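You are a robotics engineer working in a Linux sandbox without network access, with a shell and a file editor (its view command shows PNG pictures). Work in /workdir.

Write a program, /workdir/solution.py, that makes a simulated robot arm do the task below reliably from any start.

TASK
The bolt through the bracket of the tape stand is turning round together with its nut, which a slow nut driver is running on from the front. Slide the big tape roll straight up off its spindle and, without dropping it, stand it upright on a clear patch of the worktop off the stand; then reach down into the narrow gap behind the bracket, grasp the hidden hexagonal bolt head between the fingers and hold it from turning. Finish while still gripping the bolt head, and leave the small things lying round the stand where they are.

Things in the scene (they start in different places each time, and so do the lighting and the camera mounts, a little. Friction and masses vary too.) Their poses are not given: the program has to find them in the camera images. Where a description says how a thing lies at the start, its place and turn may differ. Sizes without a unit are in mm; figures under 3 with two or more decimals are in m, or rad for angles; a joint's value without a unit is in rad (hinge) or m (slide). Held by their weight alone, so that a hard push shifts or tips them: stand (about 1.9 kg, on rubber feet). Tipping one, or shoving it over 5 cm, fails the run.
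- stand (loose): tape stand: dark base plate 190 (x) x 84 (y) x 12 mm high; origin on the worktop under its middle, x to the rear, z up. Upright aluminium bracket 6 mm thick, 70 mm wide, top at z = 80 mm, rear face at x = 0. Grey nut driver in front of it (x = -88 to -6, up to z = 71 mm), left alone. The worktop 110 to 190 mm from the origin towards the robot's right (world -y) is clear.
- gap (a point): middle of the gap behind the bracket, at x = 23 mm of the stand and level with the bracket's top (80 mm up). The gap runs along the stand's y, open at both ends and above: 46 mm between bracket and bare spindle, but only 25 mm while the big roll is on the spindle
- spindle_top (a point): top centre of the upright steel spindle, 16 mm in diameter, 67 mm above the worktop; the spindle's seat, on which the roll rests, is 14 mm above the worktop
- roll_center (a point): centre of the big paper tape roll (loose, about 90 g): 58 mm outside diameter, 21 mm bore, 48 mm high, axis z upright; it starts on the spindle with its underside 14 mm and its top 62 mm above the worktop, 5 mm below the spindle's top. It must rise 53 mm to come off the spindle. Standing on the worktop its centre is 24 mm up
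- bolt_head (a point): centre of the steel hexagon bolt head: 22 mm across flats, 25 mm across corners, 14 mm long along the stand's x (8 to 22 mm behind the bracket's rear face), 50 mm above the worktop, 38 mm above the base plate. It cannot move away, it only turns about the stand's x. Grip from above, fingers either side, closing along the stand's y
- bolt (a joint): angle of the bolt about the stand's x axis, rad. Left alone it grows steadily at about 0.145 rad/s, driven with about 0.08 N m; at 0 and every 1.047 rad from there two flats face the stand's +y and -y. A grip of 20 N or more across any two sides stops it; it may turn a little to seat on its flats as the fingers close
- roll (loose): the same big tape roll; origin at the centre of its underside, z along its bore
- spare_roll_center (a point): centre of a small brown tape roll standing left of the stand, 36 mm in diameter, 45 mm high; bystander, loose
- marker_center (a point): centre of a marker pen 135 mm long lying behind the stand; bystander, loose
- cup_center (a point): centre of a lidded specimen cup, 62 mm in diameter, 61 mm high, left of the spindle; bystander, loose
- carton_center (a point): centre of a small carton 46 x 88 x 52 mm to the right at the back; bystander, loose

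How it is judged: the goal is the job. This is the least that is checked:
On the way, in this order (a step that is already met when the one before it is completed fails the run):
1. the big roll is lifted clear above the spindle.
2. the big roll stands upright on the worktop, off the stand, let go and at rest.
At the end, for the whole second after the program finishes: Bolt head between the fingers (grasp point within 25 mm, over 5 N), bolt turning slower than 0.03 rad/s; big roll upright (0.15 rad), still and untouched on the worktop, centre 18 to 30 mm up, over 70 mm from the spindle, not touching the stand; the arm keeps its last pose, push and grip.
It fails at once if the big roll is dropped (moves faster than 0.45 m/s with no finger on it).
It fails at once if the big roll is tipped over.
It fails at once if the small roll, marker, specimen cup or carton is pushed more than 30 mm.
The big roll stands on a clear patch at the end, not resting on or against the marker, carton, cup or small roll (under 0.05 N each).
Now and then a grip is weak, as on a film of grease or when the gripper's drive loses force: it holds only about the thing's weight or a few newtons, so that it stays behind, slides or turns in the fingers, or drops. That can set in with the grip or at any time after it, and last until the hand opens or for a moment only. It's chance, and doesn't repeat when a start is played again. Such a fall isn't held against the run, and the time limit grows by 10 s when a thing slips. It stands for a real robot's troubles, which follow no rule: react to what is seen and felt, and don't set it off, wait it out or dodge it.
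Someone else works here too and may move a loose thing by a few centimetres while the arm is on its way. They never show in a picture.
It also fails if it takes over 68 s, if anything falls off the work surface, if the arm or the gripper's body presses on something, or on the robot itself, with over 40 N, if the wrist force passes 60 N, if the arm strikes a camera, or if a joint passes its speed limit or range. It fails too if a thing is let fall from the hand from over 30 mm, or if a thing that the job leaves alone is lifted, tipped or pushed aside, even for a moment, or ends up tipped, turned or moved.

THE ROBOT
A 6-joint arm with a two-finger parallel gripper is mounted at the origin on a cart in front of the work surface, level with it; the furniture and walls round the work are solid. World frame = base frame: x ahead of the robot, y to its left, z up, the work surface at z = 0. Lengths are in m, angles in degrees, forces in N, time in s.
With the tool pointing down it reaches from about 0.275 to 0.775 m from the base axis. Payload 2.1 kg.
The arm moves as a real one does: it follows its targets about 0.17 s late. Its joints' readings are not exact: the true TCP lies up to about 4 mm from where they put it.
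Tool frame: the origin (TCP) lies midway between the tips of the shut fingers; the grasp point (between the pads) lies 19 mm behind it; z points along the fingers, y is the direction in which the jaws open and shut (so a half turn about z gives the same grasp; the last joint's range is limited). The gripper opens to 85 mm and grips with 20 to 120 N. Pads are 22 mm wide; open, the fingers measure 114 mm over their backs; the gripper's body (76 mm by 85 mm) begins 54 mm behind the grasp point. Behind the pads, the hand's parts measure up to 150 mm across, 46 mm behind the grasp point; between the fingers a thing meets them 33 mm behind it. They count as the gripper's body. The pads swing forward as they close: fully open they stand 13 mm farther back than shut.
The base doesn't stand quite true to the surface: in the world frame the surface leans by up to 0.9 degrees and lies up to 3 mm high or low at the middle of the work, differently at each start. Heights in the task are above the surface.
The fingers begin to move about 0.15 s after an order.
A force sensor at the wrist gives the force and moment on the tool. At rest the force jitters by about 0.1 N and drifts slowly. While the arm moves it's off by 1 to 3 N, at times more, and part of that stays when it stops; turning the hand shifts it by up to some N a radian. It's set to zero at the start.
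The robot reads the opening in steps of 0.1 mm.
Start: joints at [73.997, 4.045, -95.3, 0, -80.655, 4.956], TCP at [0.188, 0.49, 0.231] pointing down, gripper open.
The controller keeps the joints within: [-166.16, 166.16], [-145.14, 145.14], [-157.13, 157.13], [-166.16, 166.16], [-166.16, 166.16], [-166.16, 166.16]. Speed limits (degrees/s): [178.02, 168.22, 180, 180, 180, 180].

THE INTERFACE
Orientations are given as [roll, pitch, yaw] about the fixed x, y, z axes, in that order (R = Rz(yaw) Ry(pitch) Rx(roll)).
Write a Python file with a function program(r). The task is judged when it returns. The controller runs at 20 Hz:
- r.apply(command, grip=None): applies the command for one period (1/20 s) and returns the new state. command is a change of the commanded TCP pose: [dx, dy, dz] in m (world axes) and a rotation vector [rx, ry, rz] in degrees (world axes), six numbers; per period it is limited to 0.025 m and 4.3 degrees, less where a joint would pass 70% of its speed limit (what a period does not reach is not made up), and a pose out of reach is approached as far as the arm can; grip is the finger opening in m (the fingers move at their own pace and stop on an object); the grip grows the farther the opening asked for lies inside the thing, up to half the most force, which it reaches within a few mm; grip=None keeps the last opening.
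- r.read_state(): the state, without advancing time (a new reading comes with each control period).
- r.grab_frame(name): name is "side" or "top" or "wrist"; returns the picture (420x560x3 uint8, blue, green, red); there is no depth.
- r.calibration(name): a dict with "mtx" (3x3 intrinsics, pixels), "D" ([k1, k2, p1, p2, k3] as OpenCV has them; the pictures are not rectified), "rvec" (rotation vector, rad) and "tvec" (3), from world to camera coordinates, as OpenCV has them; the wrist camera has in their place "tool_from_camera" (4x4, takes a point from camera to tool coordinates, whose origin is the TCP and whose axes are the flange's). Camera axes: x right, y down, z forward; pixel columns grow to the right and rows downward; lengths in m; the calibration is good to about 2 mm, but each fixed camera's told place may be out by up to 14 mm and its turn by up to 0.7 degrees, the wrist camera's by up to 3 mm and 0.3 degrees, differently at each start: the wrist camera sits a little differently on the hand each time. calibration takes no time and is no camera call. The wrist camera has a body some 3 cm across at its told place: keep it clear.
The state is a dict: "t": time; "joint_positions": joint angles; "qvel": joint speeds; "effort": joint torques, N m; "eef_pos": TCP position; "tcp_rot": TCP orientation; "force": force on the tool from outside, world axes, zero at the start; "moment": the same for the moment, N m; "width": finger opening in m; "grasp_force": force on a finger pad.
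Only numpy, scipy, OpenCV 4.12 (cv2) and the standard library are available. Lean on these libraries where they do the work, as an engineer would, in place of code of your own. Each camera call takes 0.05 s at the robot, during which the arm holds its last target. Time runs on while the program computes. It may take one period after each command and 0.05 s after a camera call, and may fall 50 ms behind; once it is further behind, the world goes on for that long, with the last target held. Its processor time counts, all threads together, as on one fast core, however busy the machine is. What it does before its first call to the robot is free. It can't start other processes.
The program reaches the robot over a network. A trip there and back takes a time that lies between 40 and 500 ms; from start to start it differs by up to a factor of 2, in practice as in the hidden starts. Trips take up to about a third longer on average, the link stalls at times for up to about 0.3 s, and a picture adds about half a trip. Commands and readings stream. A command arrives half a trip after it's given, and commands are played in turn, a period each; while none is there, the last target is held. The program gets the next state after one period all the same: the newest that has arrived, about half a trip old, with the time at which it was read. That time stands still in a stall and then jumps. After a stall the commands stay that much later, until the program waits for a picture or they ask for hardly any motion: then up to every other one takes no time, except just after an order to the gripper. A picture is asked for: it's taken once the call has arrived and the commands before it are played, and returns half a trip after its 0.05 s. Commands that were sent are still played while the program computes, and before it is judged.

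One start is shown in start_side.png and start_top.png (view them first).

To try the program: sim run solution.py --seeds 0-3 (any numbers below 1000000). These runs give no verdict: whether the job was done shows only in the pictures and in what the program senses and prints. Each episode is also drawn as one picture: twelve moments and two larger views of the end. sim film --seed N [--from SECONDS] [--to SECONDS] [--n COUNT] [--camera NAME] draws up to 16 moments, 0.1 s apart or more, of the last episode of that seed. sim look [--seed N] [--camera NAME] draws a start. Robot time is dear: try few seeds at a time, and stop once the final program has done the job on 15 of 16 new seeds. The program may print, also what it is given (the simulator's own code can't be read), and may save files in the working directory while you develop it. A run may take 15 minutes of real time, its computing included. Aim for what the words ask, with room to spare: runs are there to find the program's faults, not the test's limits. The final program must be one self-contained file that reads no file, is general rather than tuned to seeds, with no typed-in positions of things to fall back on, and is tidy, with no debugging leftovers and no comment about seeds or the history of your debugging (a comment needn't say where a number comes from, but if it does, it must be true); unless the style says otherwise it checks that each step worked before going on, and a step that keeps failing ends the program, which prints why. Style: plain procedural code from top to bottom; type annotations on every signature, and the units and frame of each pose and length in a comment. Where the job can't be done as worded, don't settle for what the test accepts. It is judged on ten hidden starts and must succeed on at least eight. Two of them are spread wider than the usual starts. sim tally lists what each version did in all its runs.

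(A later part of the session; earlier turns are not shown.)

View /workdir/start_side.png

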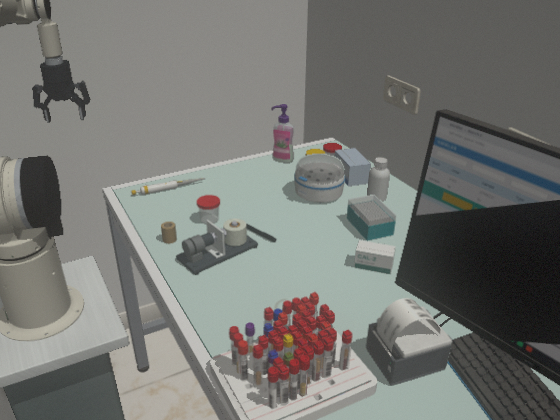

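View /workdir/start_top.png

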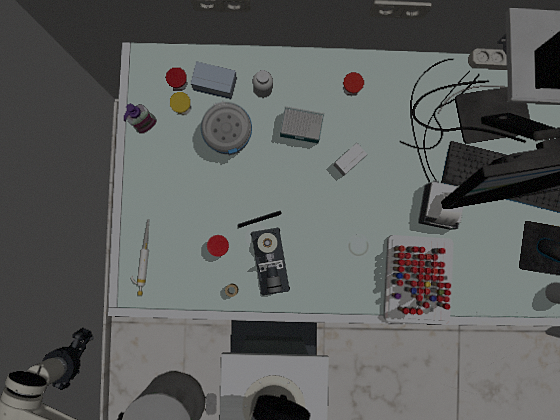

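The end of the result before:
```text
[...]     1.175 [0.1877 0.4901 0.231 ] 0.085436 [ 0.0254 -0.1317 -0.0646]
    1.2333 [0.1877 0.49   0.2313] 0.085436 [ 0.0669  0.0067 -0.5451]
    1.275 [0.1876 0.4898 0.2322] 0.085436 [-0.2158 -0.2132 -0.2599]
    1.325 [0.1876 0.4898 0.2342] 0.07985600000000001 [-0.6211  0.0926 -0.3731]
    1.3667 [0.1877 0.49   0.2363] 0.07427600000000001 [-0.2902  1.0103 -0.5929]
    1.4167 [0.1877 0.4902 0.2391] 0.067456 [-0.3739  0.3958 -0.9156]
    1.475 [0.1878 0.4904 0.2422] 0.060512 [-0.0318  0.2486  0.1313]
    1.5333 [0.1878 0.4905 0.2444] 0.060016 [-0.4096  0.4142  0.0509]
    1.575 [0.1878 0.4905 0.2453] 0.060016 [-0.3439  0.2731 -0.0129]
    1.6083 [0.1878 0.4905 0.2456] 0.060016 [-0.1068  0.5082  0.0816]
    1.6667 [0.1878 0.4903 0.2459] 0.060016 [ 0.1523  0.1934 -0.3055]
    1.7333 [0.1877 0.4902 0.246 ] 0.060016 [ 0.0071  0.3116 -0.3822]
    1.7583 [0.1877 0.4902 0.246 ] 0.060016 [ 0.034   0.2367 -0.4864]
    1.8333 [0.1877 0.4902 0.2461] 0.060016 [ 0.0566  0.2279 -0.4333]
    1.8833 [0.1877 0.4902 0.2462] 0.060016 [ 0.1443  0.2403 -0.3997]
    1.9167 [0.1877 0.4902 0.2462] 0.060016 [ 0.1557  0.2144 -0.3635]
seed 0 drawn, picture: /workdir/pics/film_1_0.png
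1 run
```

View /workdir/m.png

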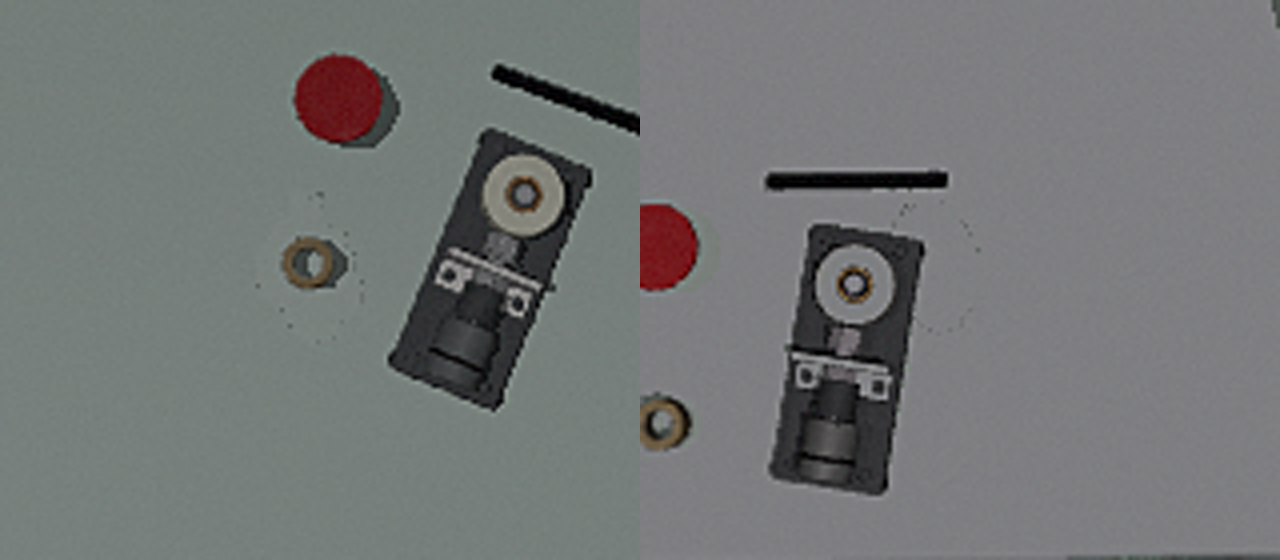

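```bash
cd /workdir; cat > e1.py <<'E'
import numpy as np, pickle, cv2, time
from scipy.spatial.transform import Rotation as Rot
def coarse(img,cal):
    res=0.003
    xs=np.arange(0.2,0.85,res); ys=np.arange(-0.42,0.45,res)
    X,Y=np.meshgrid(xs,ys)
    P=np.stack([X,Y,np.full_like(X,0.03)],-1).reshape(-1,3)
    pc=P@cv2.Rodrigues(cal['rvec'])[0].T+cal['tvec']
    n=pc[:,:2]/pc[:,2:]; n*=1+cal['D'][0]*(n**2).sum(1,keepdims=True)
    uv=(n*cal['mtx'][0,0]+cal['mtx'][:2,2]).reshape(*X.shape,2).astype(np.float32)
    g=cv2.remap(cv2.cvtColor(img,cv2.COLOR_BGR2GRAY),uv,None,cv2.INTER_LINEAR).astype(np.float32)
    a=np.arange(-38,39)*res; A,B=np.meshgrid(a,a); best=[]
    for yaw in np.radians(np.arange(-90,91,4)):
        x=A*np.cos(yaw)+B*np.sin(yaw); y=-A*np.sin(yaw)+B*np.cos(yaw)
        t=np.ones_like(x); t[(abs(x)<.095)&(abs(y)<.042)]=0
        rr=np.hypot(x-.054,y); t[(rr<.029)&(rr>.012)]=1; t[(abs(x+.003)<.004)&(abs(y)<.035)]=1
        m=(abs(x)<.107)&(abs(y)<.056); t=np.where(m,t-t[m].mean(),0).astype(np.float32)
        s=cv2.matchTemplate(g,t,cv2.TM_CCOEFF_NORMED); _,v,_,l=cv2.minMaxLoc(s)
        best.append((v,xs[l[0]+38],ys[l[1]+38],np.degrees(yaw)))
    return max(best)
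def program(r):
    np.set_printoptions(precision=4,suppress=True)
    c={n:r.calibration(n) for n in ("top","side","wrist")}
    top=r.grab_frame('top'); v,x,y,yaw=coarse(top,c['top']); print(v,x,y,yaw)
    s=r.read_state(); cur=np.r_[s['eef_pos'],s['tcp_rot'][2]]
    out=[]
    def go(p,grip=None):
        nonlocal cur
        d=np.array(p)-cur; n=int(max(np.linalg.norm(d[:3])/0.2,abs(d[3])/45,0.6)*20)
        u=np.linspace(0,1,n+1); u=np.diff(u*u*(3-2*u))
        for k in u: r.apply([*(d[:3]*k),0,0,d[3]*k],grip)
        cur=np.array(p)
        for i in range(10): r.apply([0]*6)
        im=r.grab_frame('wrist'); s=r.read_state(); out.append((im,s)); print(s['t'],s['eef_pos']-cur[:3],s['tcp_rot'],s['force'],s['width'])
    e=np.array([np.cos(np.radians(yaw)),np.sin(np.radians(yaw))]); o=np.array([x,y])
    go([*(o+.04*e),.15,yaw+90]); go([*(o+.04*e),.15,yaw]); go([*(o+.054*e),.1,yaw]);go([*(o+.054*e),.1,yaw],0.04);go([*(o+.054*e),.1,yaw],0.0); go([*(o+.04*e),.15,yaw-90],0.085)
    pickle.dump((c,top,out,(x,y,yaw)),open(f'd/e1_{int(x*1000)}_{int(y*1000)}.pkl','wb'))
E
python3 -c "
import pickle,cv2,e1,time
c,_=pickle.load(open('d/e0.pkl','rb'))
for i in range(1,9):
    t=time.process_time();print(e1.coarse(cv2.imread(f'pics/look_{i}.png'),c['top']),time.process_time()-t)
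"
```

```text
(0.6114957332611084, np.float64(0.5060000000000002), np.float64(-0.07199999999999968), np.float64(-22.0)) 0.289887106
(0.5890523195266724, np.float64(0.5510000000000004), np.float64(0.16500000000000054), np.float64(22.0)) 0.07182950399999999
(0.5680975914001465, np.float64(0.5420000000000003), np.float64(0.009000000000000397), np.float64(-18.0)) 0.07216330100000001
(0.6330810189247131, np.float64(0.5420000000000003), np.float64(0.06600000000000045), np.float64(6.000000000000001)) 0.07216448200000003
(0.628252387046814, np.float64(0.5210000000000004), np.float64(0.018000000000000405), np.float64(-18.0)) 0.0724838510000001
(0.6304544806480408, np.float64(0.4400000000000002), np.float64(0.1350000000000005), np.float64(-10.0)) 0.06833188299999993
(0.6603372693061829, np.float64(0.45500000000000024), np.float64(0.03900000000000042), np.float64(-6.000000000000001)) 0.07217709300000008
(0.5913076400756836, np.float64(0.5840000000000003), np.float64(0.18000000000000055), np.float64(-10.0)) 0.07204127100000002
```

```bash
cd /workdir; sim run e1.py --seeds 0-1; sim run e1.py --seeds 5; python3 -c "
import pickle,cv2,glob,numpy as np
fs=sorted(glob.glob('d/e1_*'));print(fs)
D=[pickle.load(open(f,'rb')) for f in fs]
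for d in D: print(d[0]['wrist'])
im=[o[0] for o in D[0][2]]+[D[1][2][1][0],D[2][2][1][0],D[2][2][2][0]]
cv2.imwrite('m.png',np.vstack([np.hstack(im[i:i+3]) for i in (0,3,6)]))"
```

View /workdir/m.png

```text
seed 0: ran (15.97 s)
  peaks (forces smoothed over 0.04 s; joint_speed as a share of its limit): {'wrist_N': 0.5, 'joint_speed': 0.36}
  printed:
    0.6124287247657776 0.5060000000000002 -0.07199999999999968 -22.0
    4.5083 [0.0001 0.0003 0.0003] [179.9929  -0.0058  68.0131] [-0.0946  0.3391 -0.2594] 0.085436
    7.3667 [0.0001 0.0002 0.0002] [-179.9965    0.0017  -21.9997] [ 3.2594 -4.9732 -0.189 ] 0.085436
    8.8083 [0.     0.0002 0.0004] [-179.9998   -0.0117  -21.9944] [ 3.5236 -5.4165  0.1236] 0.085436
    10.2667 [0.0001 0.0001 0.0002] [179.9966   0.0001 -22.0002] [ 3.4089 -5.3753  0.1581] 0.040052000000000004
    11.7083 [0.0001 0.0001 0.0003] [179.9981  -0.0049 -22.0008] [ 3.3705 -5.4126  0.2826] 0.0
    14.575 [0.0001 0.0001 0.0002] [-179.9998   -0.0031 -111.9998] [-1.9979 -8.9982  0.0346] 0.08494
seed 1: ran (14.69 s)
  peaks (forces smoothed over 0.04 s; joint_speed as a share of its limit): {'wrist_N': 0.47, 'joint_speed': 0.36}
  printed:
    0.6012783646583557 0.5090000000000003 0.15900000000000053 22.0
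    3.4333 [-0.      0.0004  0.0005] [179.9931  -0.004  112.0169] [1.0642 2.2965 0.1412] 0.085436
    6.2583 [0.0001 0.0002 0.0004] [-179.9962   -0.0005   22.0006] [-2.7136 -0.3559  0.0366] 0.085436
    7.6667 [0.0001 0.0002 0.0006] [179.997   -0.0181  21.9934] [-2.5514 -0.7411  0.1719] 0.085436
    9.0917 [0.0001 0.0001 0.0004] [179.9971   0.0006  21.9984] [-2.4536 -0.5413  0.3211] 0.040052000000000004
    10.5 [0.0001 0.0001 0.0004] [179.9965   0.0005  21.9985] [-2.4463 -0.5684  0.3547] 0.0
    13.3083 [0.0002 0.0001 0.0005] [-179.9876   -0.0034  -68.0053] [-4.6451  3.1964 -0.0294] 0.08494
seed 0 drawn, picture: /workdir/pics/film_3_0.png
seed 1 drawn, picture: /workdir/pics/film_3_1.png
2 run
seed 5: ran (14.29 s)
  peaks (forces smoothed over 0.04 s; joint_speed as a share of its limit): {'wrist_N': 0.75, 'joint_speed': 0.36}
  printed:
    0.6396315693855286 0.4250000000000002 0.1230000000000005 -10.0
    3.2833 [-0.0001  0.0003  0.0001] [179.9906  -0.0096  80.033 ] [-0.2461 -0.208   0.085 ] 0.085436
    6.05 [0. 0. 0.] [-179.9965    0.0011   -9.9938] [ 2.5478 -1.1796 -0.1562] 0.085436
    7.4167 [0.0001 0.0001 0.0003] [-179.988    -0.0275   -9.9921] [ 1.9692 -1.1322 -0.123 ] 0.085436
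    8.775 [ 0. -0.  0.] [179.9978  -0.0025  -9.9966] [ 2.1661 -0.9805 -0.1889] 0.040052000000000004
    10.15 [ 0. -0.  0.] [179.9973  -0.0022  -9.9973] [ 2.168  -0.9554 -0.1673] 0.0
    12.9167 [-0.     -0.0001 -0.0001] [179.9941  -0.007  -99.9984] [ 1.4604 -3.5534  0.0709] 0.08494
seed 5 drawn, picture: /workdir/pics/film_4_5.png
1 run
['d/e1_425_123.pkl', 'd/e1_506_-71.pkl', 'd/e1_509_159.pkl']
{'mtx': array([[305.07034504,   0.        , 278.71214367],
       [  0.        , 305.07034504, 210.89200978],
       [  0.        ,   0.        ,   1.        ]]), 'D': array([-0.03160373,  0.        ,  0.        ,  0.        ,  0.        ]), 'tool_from_camera': array([[-3.97962743e-04, -9.58347468e-01, -2.85604573e-01,
         7.28499663e-02],
       [ 9.99999349e-01, -7.59890739e-05, -1.13842206e-03,
        -1.09068219e-02],
       [ 1.06930108e-03, -2.85604840e-01,  9.58346875e-01,
        -1.42045397e-01],
       [ 0.00000000e+00,  0.00000000e+00,  0.00000000e+00,
         1.00000000e+00]])}
{'mtx': array([[305.07034504,   0.        , 278.71214367],
       [  0.        , 305.07034504, 210.89200978],
       [  0.        ,   0.        ,   1.        ]]), 'D': array([-0.03160373,  0.        ,  0.        ,  0.        ,  0.        ]), 'tool_from_camera': array([[-3.97962743e-04, -9.58347468e-01, -2.85604573e-01,
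         7.28512109e-02],
       [ 9.99999349e-01, -7.59890739e-05, -1.13842206e-03,
        -1.09031637e-02],
       [ 1.06930108e-03, -2.85604840e-01,  9.58346875e-01,
        -1.42044964e-01],
       [ 0.00000000e+00,  0.00000000e+00,  0.00000000e+00,
         1.00000000e+00]])}
{'mtx': array([[305.07034504,   0.        , 278.71214367],
       [  0.        , 305.07034504, 210.89200978],
       [  0.        ,   0.        ,   1.        ]]), 'D': array([-0.03160373,  0.        ,  0.        ,  0.        ,  0.        ]), 'tool_from_camera': array([[-3.97962743e-04, -9.58347468e-01, -2.85604573e-01,
         7.28514009e-02],
       [ 9.99999349e-01, -7.59890739e-05, -1.13842206e-03,
        -1.09047979e-02],
       [ 1.06930108e-03, -2.85604840e-01,  9.58346875e-01,
        -1.42045550e-01],
       [ 0.00000000e+00,  0.00000000e+00,  0.00000000e+00,
         1.00000000e+00]])}
```

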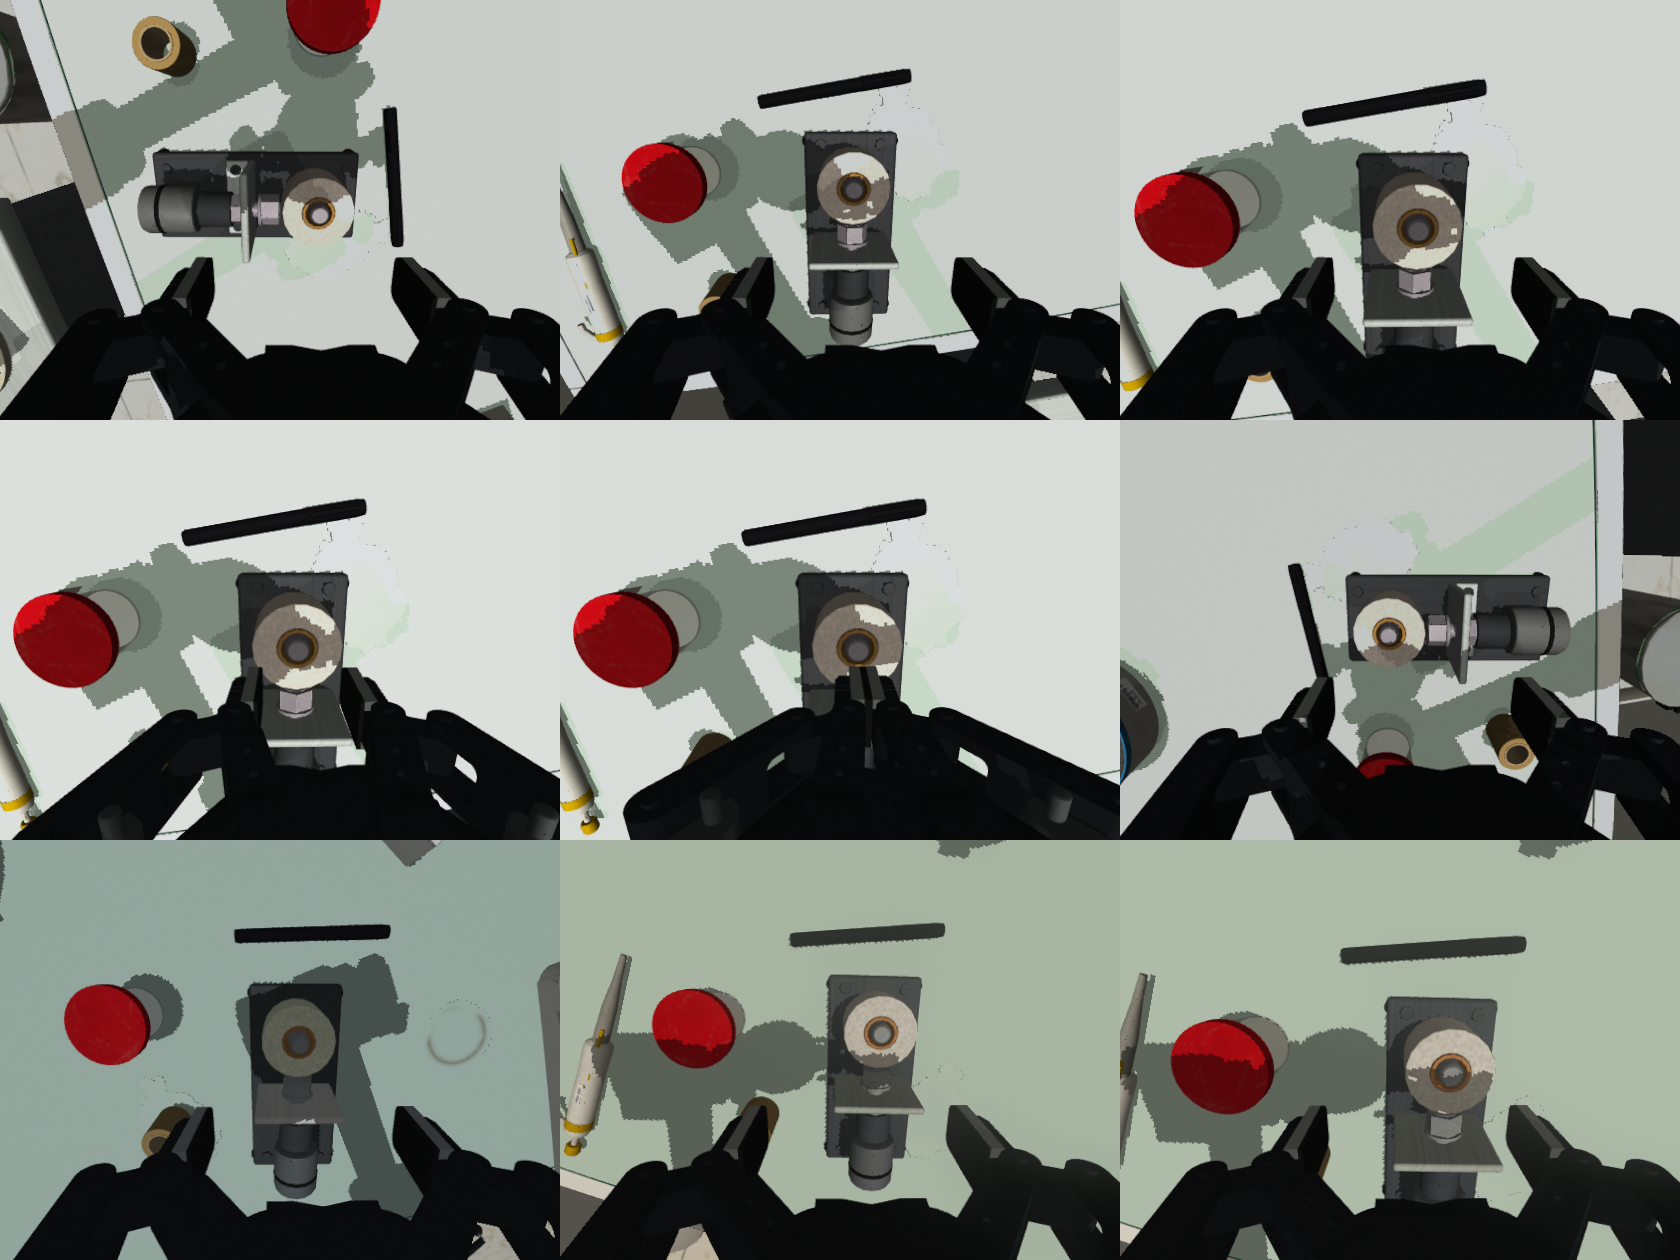

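```bash
cd /workdir; python3 -c "
import pickle,cv2,glob,numpy as np
fs=sorted(glob.glob('d/e1_*'))
D=[pickle.load(open(f,'rb')) for f in fs]
g=lambda i:(255*(i/255)**.6).astype(np.uint8)
im=[cv2.resize(g(D[a][2][b][0])[120:350,170:440],None,fx=3.5,fy=3.5,interpolation=cv2.INTER_CUBIC) for a,b in ((0,1),(1,1),(2,2),(2,5))]
cv2.imwrite('m.png',np.vstack([np.hstack(im[i:i+2]) for i in (0,2)]))"
```

View /workdir/m.png

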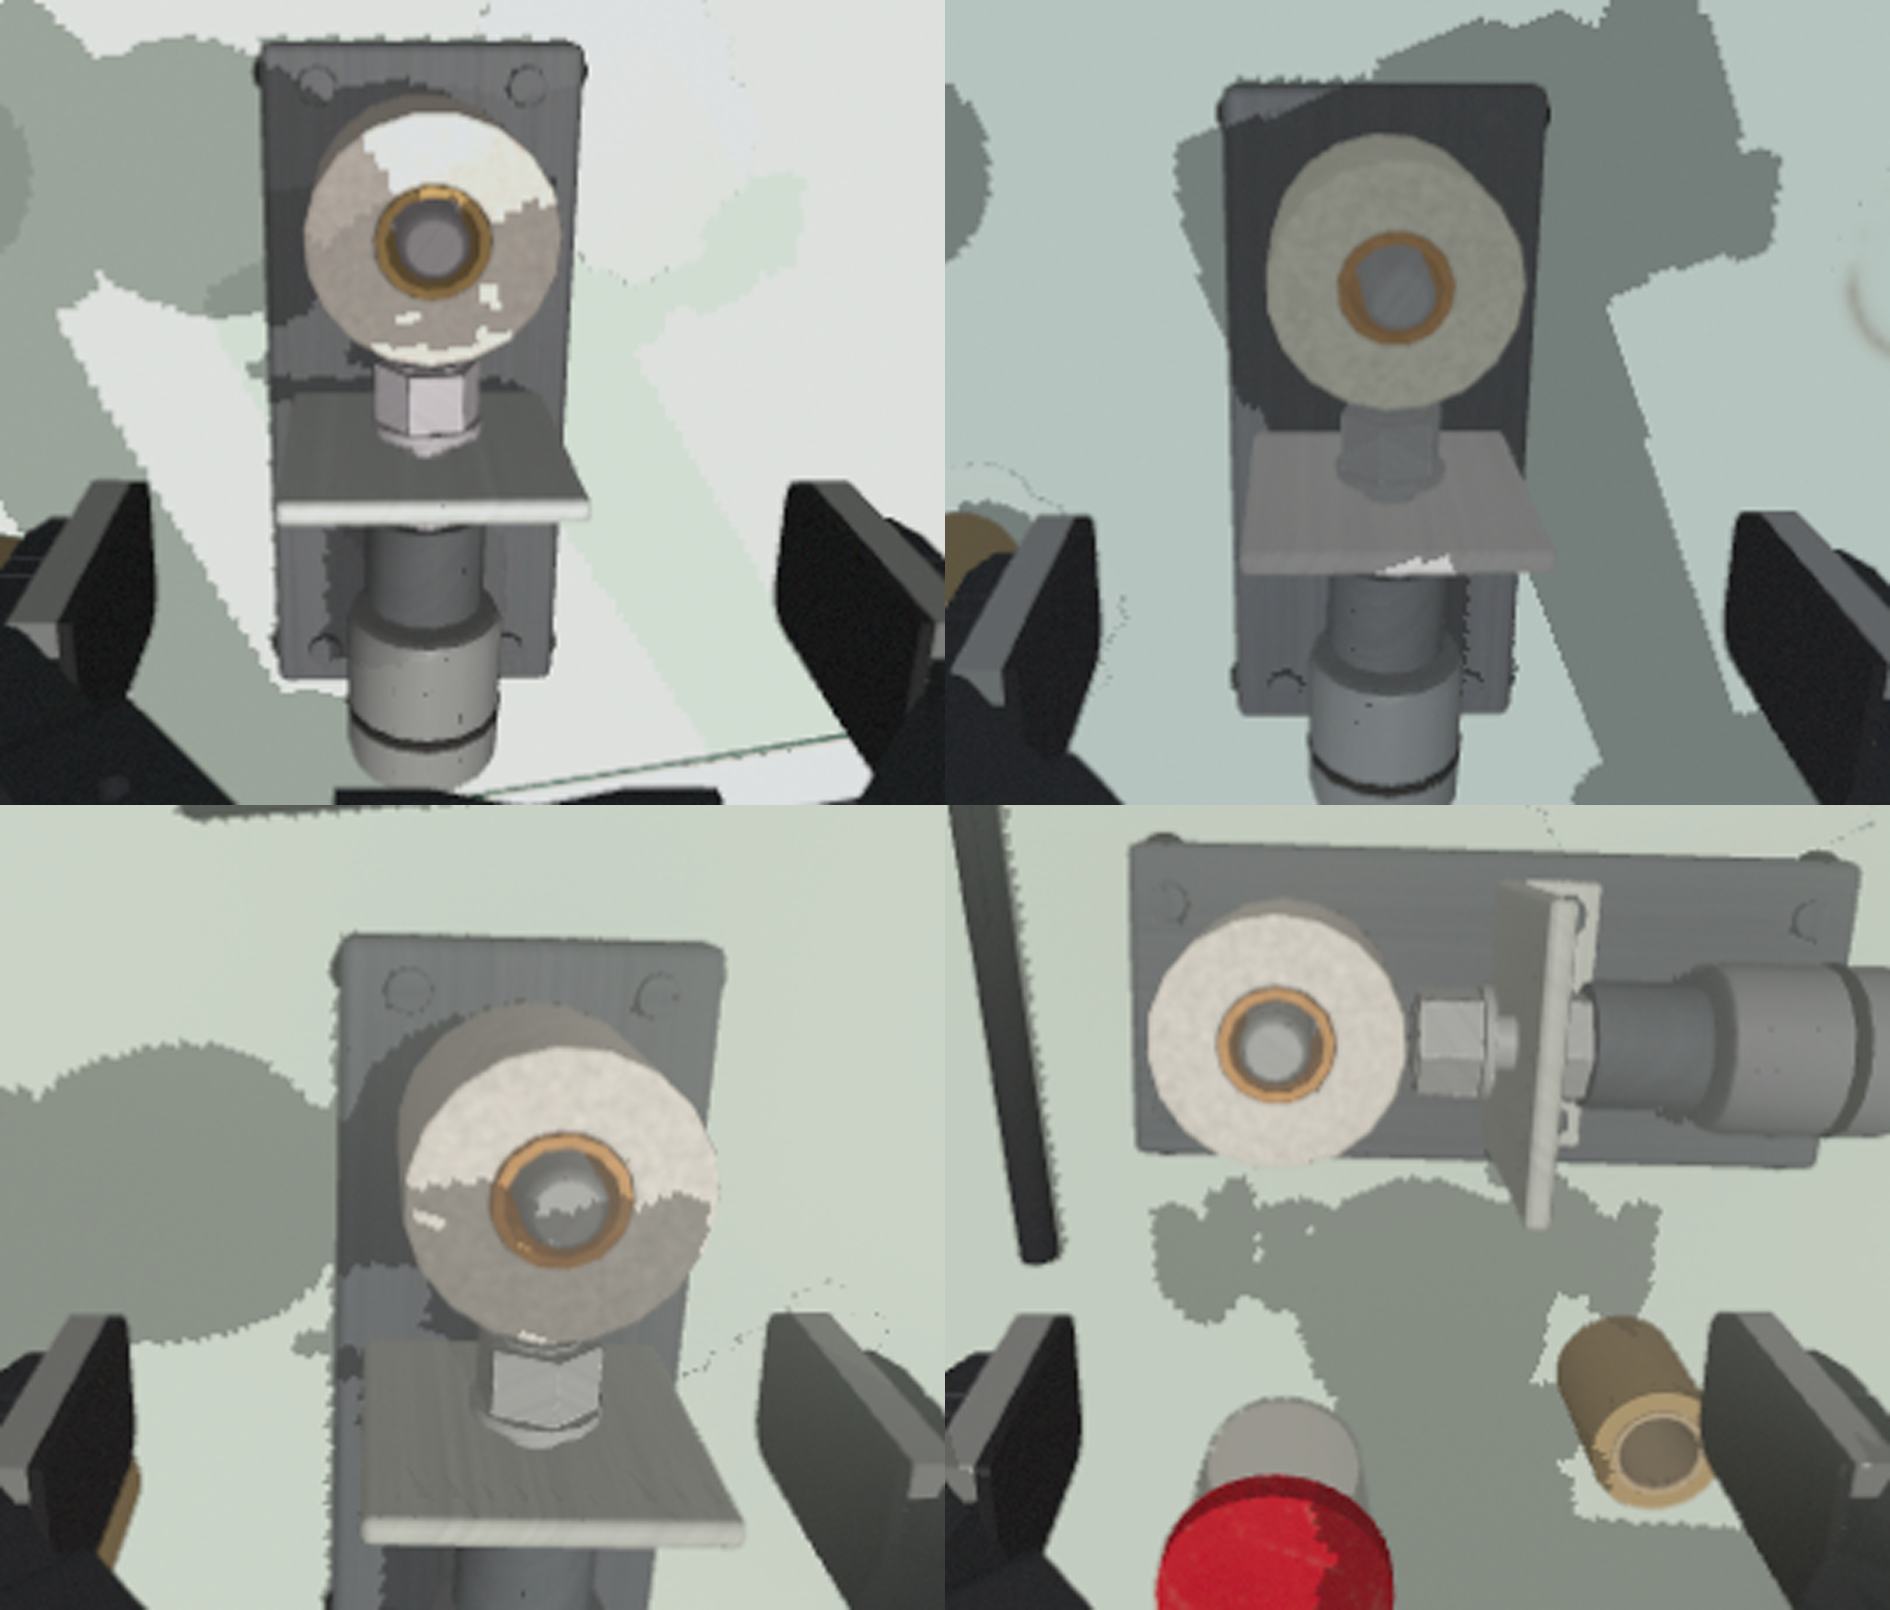

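```bash
cd /workdir; cat > solution.py <<'E'
"""Take the big tape roll off its spindle, stand it on the worktop, then hold the bolt head.

Lengths are in m, forces in N, times in s and angles in rad unless a comment says otherwise.
Frames: world (robot base, z up), tool (origin at the TCP, z along the fingers, y across the
jaws), stand (origin on the worktop under the plate's middle, x to the rear, z up) and camera.
A "pose" is [x, y, z, yaw] in the world frame (m, rad); the hand always points straight down.
"""
from typing import Any, Callable, Optional

import cv2
import numpy as np
from scipy.ndimage import map_coordinates
from scipy.optimize import least_squares
from scipy.spatial.transform import Rotation

Array = np.ndarray
State = dict[str, Any]  # a reading of the robot
View = dict[str, Any]  # "image", "mtx", "D", and the camera's "rot" (3x3) and "pos" (m), world frame
Edges = tuple[Array, Array]  # points on edges (m) and directions across them, from dark to bright

# The stand and the roll: m, stand frame.
PLATE_HALF_X, PLATE_HALF_Y, PLATE_TOP = 0.095, 0.042, 0.012
BRACKET_FRONT_X, BRACKET_HALF_Y, BRACKET_TOP = -0.006, 0.035, 0.080
SPINDLE_X, SPINDLE_TOP, SEAT_TOP = 0.054, 0.067, 0.014
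ROLL_RADIUS, ROLL_HEIGHT, CORE_RADIUS, BORE_RADIUS = 0.029, 0.048, 0.013, 0.0105
BOLT_Z, BOLT_FLATS = 0.050, 0.022

# The hand: m, tool frame.
FULL_OPEN, PAD_HALF_X, OPEN_TIP_Z, GRASP_POINT_Z = 0.085, 0.011, -0.013, -0.019


# ---------------------------------------------------------------- geometry

def yaw_matrix(yaw: float) -> Array:
    """Rotation about z by yaw (rad)."""
    cos, sin = np.cos(yaw), np.sin(yaw)
    return np.array([[cos, -sin, 0.0], [sin, cos, 0.0], [0.0, 0.0, 1.0]])


def stand_to_world(stand: Array, points: Any) -> Array:
    """Points (m) from the stand frame to the world frame, given the stand's pose."""
    return np.asarray(points) @ yaw_matrix(stand[3]).T + stand[:3]


def world_to_stand(stand: Array, points: Array) -> Array:
    """Points (m) from the world frame to the stand frame, given the stand's pose."""
    return (points - stand[:3]) @ yaw_matrix(stand[3])


def project(view: View, points: Array) -> Array:
    """Pixels [column, row] of points (m, world); spares cv2.projectPoints' costly Jacobian."""
    local = (points - view["pos"]) @ view["rot"]  # m, camera frame
    x, y = local[..., 0] / local[..., 2], local[..., 1] / local[..., 2]
    k1, k2, p1, p2, k3 = view["D"]
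    r2 = x * x + y * y
    radial = 1 + r2 * (k1 + r2 * (k2 + r2 * k3))
    bent = np.stack([x * radial + 2 * p1 * x * y + p2 * (r2 + 2 * x * x),
                     y * radial + 2 * p2 * x * y + p1 * (r2 + 2 * y * y)], axis=-1)
    return bent * np.diag(view["mtx"])[:2] + view["mtx"][:2, 2]


def level_grid(centre: Array, half: float, cell: float) -> Array:
    """Level square of points (m) round centre: columns run along x and rows along y."""
    steps = np.arange(-round(half / cell), round(half / cell) + 1) * cell
    x, y = np.meshgrid(steps, steps)
    return np.stack([x, y, np.zeros_like(x)], axis=-1) + centre


def rectify(view: View, image: Array, grid: Array) -> Array:
    """The image resampled on a grid of points (m, world)."""
    pixels = project(view, grid).astype(np.float32)
    return cv2.remap(image, pixels, None, cv2.INTER_LINEAR, borderMode=cv2.BORDER_REPLICATE)


# ---------------------------------------------------------------- vision

def brightness(view: View) -> Array:
    """Log brightness, in which an edge is as strong in shadow as in light."""
    return np.log(cv2.cvtColor(view["image"], cv2.COLOR_BGR2GRAY).astype(np.float32) + 40)


def orangeness(view: View) -> Array:
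    """0 to 1: how much each pixel has the colour of the roll's cardboard core."""
    blue, green, red = cv2.split(view["image"].astype(np.float32))
    return np.clip(6 * np.minimum(red - green, green - blue) / (red + 15), 0, 1)


def straight_edges(segments: list[tuple[Any, Any, Any]], spacing: float) -> Edges:
    """Samples (start, end, direction across) segments every spacing; m, in the segments' frame."""
    points, across = [], []
    for start, end, direction in segments:
        count = 2 + int(np.linalg.norm(np.subtract(end, start)) / spacing)
        points.append(np.linspace(start, end, count))
        across.append(np.tile(direction, (count, 1)))
    return np.vstack(points), np.vstack(across).astype(float)


def fit_edges(view: View, image: Array, model: Callable[[Array], Edges], guess: Array,
              spread: Array, reaches: tuple[float, ...]) -> tuple[Array, float]:
    """Fits the parameters of model (edges in the world frame) to the edges of a one-channel image.

    spread is the guess's uncertainty and reaches the search distance of each pass (pixels).
    Returns the parameters and the share of the model's points that lie on an edge.
    """
    params, support = guess.copy(), 0.0
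    for reach in reaches:
        points, across = model(params)
        pixels = project(view, points)
        ahead, behind = np.roll(pixels, -1, axis=0) - pixels, pixels - np.roll(pixels, 1, axis=0)
        gaps = np.linalg.norm(np.roll(points, -1, axis=0) - points, axis=1)
        along = np.where((gaps < np.roll(gaps, 1))[:, None], ahead, behind)
        normals = along[:, ::-1] * [1, -1] / np.linalg.norm(along, axis=1, keepdims=True)
        outward = project(view, points + 0.001 * across) - pixels
        normals *= np.sign(np.sum(normals * outward, axis=1, keepdims=True))

        offsets = np.arange(-reach - 1, reach + 1.01, 0.125)  # pixels along the normal
        probes = pixels[:, None] + offsets[:, None] * normals[:, None]
        values = map_coordinates(image, [probes[..., 1], probes[..., 0]], order=1, mode="nearest")
        rises = values[:, 16:] - values[:, :-16] + values[:, 12:-4] - values[:, 4:-12]
        seen = rises.max(axis=1) > 0.12
        if seen.mean() < 0.25:
            return guess, 0.0
        found = pixels + offsets[8:-8][rises.argmax(axis=1), None] * normals

        def misfit(trial: Array) -> Array:
            errors = np.sum((project(view, model(trial)[0]) - found) * normals, axis=1)  # pixels
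            return np.concatenate([errors[seen], 0.3 * (trial - guess) / spread])

        fit = least_squares(misfit, params, loss="cauchy", f_scale=reach / 5, x_scale=spread,
                            max_nfev=10, ftol=1e-4)
        params = fit.x
        support = float(np.sum(np.abs(fit.fun[:seen.sum()]) < 1.0) / len(points))
    return params, support


def measure_camera_shift(view: View, state: State) -> Optional[Array]:
    """The wrist camera's true place less its told place (m, tool frame), from the open pads."""
    segments = []
    for side in (-1, 1):
        inner, tip = side * state["width"] / 2, OPEN_TIP_Z  # m, tool frame
        segments += [
            ((-0.008, inner, tip), (0.008, inner, tip), (0, -side, 0)),
            ((PAD_HALF_X, inner + side * 0.002, tip), (PAD_HALF_X, inner + side * 0.006, tip), (1, 0, 0)),
            ((-PAD_HALF_X, inner, tip - 0.005), (-PAD_HALF_X, inner, tip - 0.018), (0, -side, 0))]
    points, across = straight_edges(segments, 0.001)
    tool = Rotation.from_euler("xyz", state["tcp_rot"], degrees=True).as_matrix()

    def model(shift: Array) -> Edges:
        return (points - shift) @ tool.T + state["eef_pos"], across @ tool.T

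    shift, support = fit_edges(view, brightness(view), model, np.zeros(3), np.full(3, 0.003), (12, 5, 2))
    print("cam", shift * 1000, support)  # DEV
    return shift if support > 0.6 and np.abs(shift).max() < 0.007 else None


def find_stand_from_above(view: View) -> Optional[Array]:
    """The stand's rough pose anywhere in the arm's reach, from the top camera."""
    cell = 0.003  # m
    grid = level_grid(np.array([0.5, 0.0, 0.03]), 0.45, cell)  # m, world: covers the reach ahead
    plan = rectify(view, cv2.cvtColor(view["image"], cv2.COLOR_BGR2GRAY), grid).astype(np.float32)
    window = level_grid(np.zeros(3), 0.114, cell)
    margin = len(window) // 2
    best_score, best = 0.4, None
    for yaw in np.radians(np.arange(-88, 89, 4)):
        x, y, _ = np.moveaxis(window @ yaw_matrix(yaw), -1, 0)  # m, stand frame
        radius = np.hypot(x - SPINDLE_X, y)
        pale = ((np.abs(x) > PLATE_HALF_X) | (np.abs(y) > PLATE_HALF_Y)
                | (radius > CORE_RADIUS) & (radius < ROLL_RADIUS)
                | (np.abs(x - BRACKET_FRONT_X / 2) < 0.004) & (np.abs(y) < BRACKET_HALF_Y))
        near = (np.abs(x) < PLATE_HALF_X + 0.012) & (np.abs(y) < PLATE_HALF_Y + 0.014)
        template = np.where(near, pale - pale[near].mean(), 0).astype(np.float32)
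        _, score, _, (col, row) = cv2.minMaxLoc(cv2.matchTemplate(plan, template, cv2.TM_CCOEFF_NORMED))
        if score > best_score:
            best_score, best = score, np.array([*grid[row + margin, col + margin, :2], 0.0, yaw])
    return best


def match_plate(view: View, guess: Array) -> Array:
    """The stand pose, within 75 mm and 24 degrees of guess, that best fits the plate's outline."""
    cell = 0.002  # m
    grid = level_grid(guess[:3] + [0, 0, PLATE_TOP], 0.184, cell)
    plan = cv2.GaussianBlur(rectify(view, brightness(view), grid), (0, 0), 0.8)
    slope = np.dstack([cv2.Sobel(plan, -1, 1, 0), cv2.Sobel(plan, -1, 0, 1)])
    slope /= np.linalg.norm(slope, axis=2, keepdims=True) + 0.4
    window = level_grid(np.zeros(3), 0.108, cell)
    margin = len(window) // 2
    best_score, best = -np.inf, guess
    for yaw in guess[3] + np.radians(np.arange(-24, 25, 3)):
        x, y, _ = np.moveaxis(window @ yaw_matrix(yaw), -1, 0)  # m, stand frame
        ends = np.sign(x) * (np.abs(np.abs(x) - PLATE_HALF_X) < cell) * (np.abs(y) < PLATE_HALF_Y)
        sides = np.sign(y) * (np.abs(np.abs(y) - PLATE_HALF_Y) < cell) * (np.abs(x) < PLATE_HALF_X)
        template = (np.dstack([ends, sides]) @ yaw_matrix(yaw)[:2, :2].T).astype(np.float32)
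        _, score, _, (col, row) = cv2.minMaxLoc(cv2.matchTemplate(slope, template, cv2.TM_CCORR))
        if score > best_score:
            best_score, best = score, np.array([*grid[row + margin, col + margin, :2], guess[2], yaw])
    return best


def fit_stand(view: View, guess: Array) -> Optional[Array]:
    """The stand's exact pose in a wrist view, if it is within a few mm of the pose guess."""
    eye = world_to_stand(guess, view["pos"])  # m, stand frame, as are the edges
    top, foot = PLATE_TOP - 0.001, 0.003  # the outline is a side's foot where the camera sees that side
    z = foot if eye[0] > PLATE_HALF_X else top
    ridge = BRACKET_TOP - 0.001
    segments = [((PLATE_HALF_X, -0.034, z), (PLATE_HALF_X, 0.034, z), (1, 0, 0)),
                ((BRACKET_FRONT_X, -0.028, ridge), (BRACKET_FRONT_X, 0.028, ridge), (1, 0, 0))]
    for side in (-1, 1):
        y, z = side * PLATE_HALF_Y, foot if side * eye[1] > PLATE_HALF_Y else top
        segments += [((-0.010, y, z), (0.078, y, z), (0, side, 0)),
                     ((-0.078, y, z), (-0.056, y, z), (0, side, 0))]
    points, across = straight_edges(segments, 0.003)

    def model(stand: Array) -> Edges:
        return stand_to_world(stand, points), across @ yaw_matrix(stand[3]).T

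    spread = np.array([0.01, 0.01, 0.003, 0.1])  # m, m, m, rad
    stand, support = fit_edges(view, brightness(view), model, guess, spread, (6, 3, 2))
    print("stand", stand[:3] * 1000, round(np.degrees(stand[3]), 2), round(support, 2))  # DEV
    return stand if support > 0.55 and abs(stand[2]) < 0.015 else None


def find_roll(view: View, guess: Array, reach: float) -> Optional[Array]:
    """Centre of the upright roll's top face (m, world), sought within reach (m) of guess."""
    cell = 0.001  # m
    orange = orangeness(view)
    radius = np.linalg.norm(level_grid(np.zeros(3), 0.021, cell), axis=2)  # m from the roll's axis
    margin = len(radius) // 2
    core = (radius > BORE_RADIUS) & (radius < CORE_RADIUS)
    paper = (radius > CORE_RADIUS + 0.0015) & (radius < CORE_RADIUS + 0.005)
    template = (core / core.sum() - paper / paper.sum()).astype(np.float32)
    grid = level_grid(guess, reach + margin * cell, cell)
    scores = cv2.matchTemplate(rectify(view, orange, grid), template, cv2.TM_CCORR)
    _, score, _, (col, row) = cv2.minMaxLoc(scores)

    angles = np.linspace(0, 2 * np.pi, 48, endpoint=False)
    spokes = np.column_stack([np.cos(angles), np.sin(angles), np.zeros_like(angles)])

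    def model(centre: Array) -> Edges:
        return centre + CORE_RADIUS * spokes, -spokes

    top, support = fit_edges(view, orange, model, grid[row + margin, col + margin],
                             np.full(3, 0.02), (6, 3, 2))
    print("roll", top * 1000, round(score, 2), round(support, 2))  # DEV
    return top if score > 0.2 and support > 0.7 else None
E
cat > off.py <<'E'
import pickle,glob,time,numpy as np,cv2
from solution import *
np.set_printoptions(precision=2,suppress=True)
def wv(c,im,s,sh):
    R=Rotation.from_euler('xyz',s['tcp_rot'],degrees=True).as_matrix();T=c['tool_from_camera']
    return dict(image=im,mtx=c['mtx'],D=c['D'],rot=R@T[:3,:3],pos=s['eef_pos']+R@(T[:3,3]+sh))
for f in sorted(glob.glob('d/e1_*')):
    c,top,out,_=pickle.load(open(f,'rb')); R=cv2.Rodrigues(c['top']['rvec'])[0]
    g=find_stand_from_above(dict(image=top,mtx=c['top']['mtx'],D=c['top']['D'],rot=R.T,pos=-R.T@c['top']['tvec']));print(f,g*1000)
    for i in (0,2,5,1): sh=measure_camera_shift(wv(c['wrist'],*out[i],0),out[i][1])
    if sh is None: sh=0
    for i in (0,5,3,2,1):
        t=time.process_time();v=wv(c['wrist'],*out[i],sh); st=fit_stand(v,match_plate(v,g));t=time.process_time()-t
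    print(t,'spindle',stand_to_world(st,[.054,0,.062])*1000)
    for i in (0,5,3,2,1): find_roll(wv(c['wrist'],*out[i],sh),stand_to_world(g,[.054,0,.062]),.05)
E
python3 off.py
```

```text
d/e1_425_123.pkl [ 425.    120.      0.   -139.63]
cam [-2.55 -0.43 -0.85] 0.868421052631579
cam [-2.5  -0.44 -0.84] 0.868421052631579
cam [-2.49 -0.38 -0.99] 0.8552631578947368
cam [-2.5  -0.45 -0.87] 0.868421052631579
stand [431.62 122.41  -2.74] -10.25 0.81
stand [431.55 124.5   -1.84] -9.89 0.85
stand [473.03 111.5    4.49] -0.14 0.31
stand [472.29 115.85  -1.53] -10.02 0.52
stand [430.72 123.83  -0.07] -10.1 0.97
0.05384094900000003 spindle [483.88 114.36  61.93]
roll [483.3  113.49  64.87] 0.84 1.0
roll [483.3  112.29  65.75] 0.84 1.0
roll [483.77 112.76  63.85] 0.62 1.0
roll [483.64 112.68  63.5 ] 0.61 1.0
roll [483.48 113.13  63.1 ] 0.7 1.0
d/e1_506_-71.pkl [ 506.    -72.      0.   -418.88]
cam [ 1.05 -0.7   1.08] 0.868421052631579
cam [ 1.07 -0.7   1.18] 0.868421052631579
cam [ 0.9  -0.67  1.17] 0.868421052631579
cam [ 1.08 -0.7   1.15] 0.868421052631579
stand [503.47 -76.12  -2.32] -22.23 0.67
stand [504.91 -74.3    1.24] -21.91 0.73
stand [547.84 -92.67   1.67] -20.26 0.46
stand [503.29 -74.07   1.46] -22.16 0.88
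stand [503.58 -73.54   1.27] -22.14 0.98
0.053346808999999995 spindle [553.6  -93.9   63.27]
roll [553.49 -95.01  64.97] 0.97 1.0
roll [554.55 -95.74  65.3 ] 0.96 1.0
roll [554.53 -95.45  65.46] 0.98 1.0
roll [554.59 -95.45  65.29] 0.98 1.0
roll [554.3  -94.85  64.4 ] 0.96 1.0
d/e1_509_159.pkl [509.   159.     0.   349.07]
cam [0.72 2.29 0.81] 0.7894736842105263
cam [2.28 2.38 0.88] 0.7368421052631579
cam [0.61 2.3  0.72] 0.868421052631579
cam [0.57 2.3  0.58] 0.868421052631579
stand [523.68 139.88  -2.77] 20.83 0.77
stand [522.88 142.35  -1.54] 20.58 0.9
stand [560.11 155.53  -0.23] 20.69 0.42
stand [561.02 155.92   0.33] 20.86 0.43
stand [521.8  141.53  -0.05] 20.57 0.91
0.05180136099999988 spindle [572.35 160.5   61.95]
roll [572.68 160.13  65.23] 0.74 1.0
roll [573.53 159.72  64.88] 0.75 1.0
roll [573.56 160.25  64.52] 0.77 1.0
roll [573.45 160.16  64.02] 0.76 1.0
roll [573.21 160.24  64.24] 0.75 1.0
```

```bash
cd /workdir; cat > off2.py <<'E'
import pickle,glob,numpy as np,cv2,solution as S
from solution import *
np.set_printoptions(precision=2,suppress=True)
exec(open('off.py').read().split('for f in')[0])
fe=S.fit_edges; pts=[]
def w(view,image,model,*a):
    p,s=fe(view,image,model,*a); pts.append(project(view,model(p)[0])); return p,s
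S.fit_edges=w; ims=[]
for f in sorted(glob.glob('d/e1_*'))[::2]:
    c,top,out,g=pickle.load(open(f,'rb')); g=np.array([g[0],g[1],0,np.radians(g[2])]); pts.clear()
    sh=measure_camera_shift(wv(c['wrist'],*out[1],0),out[1][1]); v=wv(c['wrist'],*out[1],sh)
    st=fit_stand(v,match_plate(v,g)); find_roll(v,stand_to_world(g,[.054,0,.062]),.05)
    im=cv2.resize((255*(v['image']/255)**.6).astype(np.uint8)[120:350,180:430],None,fx=4,fy=4,interpolation=cv2.INTER_CUBIC)
    for p in np.vstack(pts): cv2.circle(im,tuple(np.round((p-[180,120]+.5)*4-.5).astype(int)),1,(0,0,255),-1)
    ims.append(im)
cv2.imwrite('m.png',np.hstack(ims))
E
python3 off2.py
```

View /workdir/m.png

```text
cam [-2.5  -0.45 -0.87] 0.868421052631579
stand [430.73 123.84  -0.06] -10.13 0.96
roll [483.5  113.13  63.11] 0.7 1.0
cam [0.57 2.3  0.58] 0.868421052631579
stand [521.79 141.53  -0.04] 20.57 0.91
roll [573.21 160.23  64.19] 0.74 1.0
```

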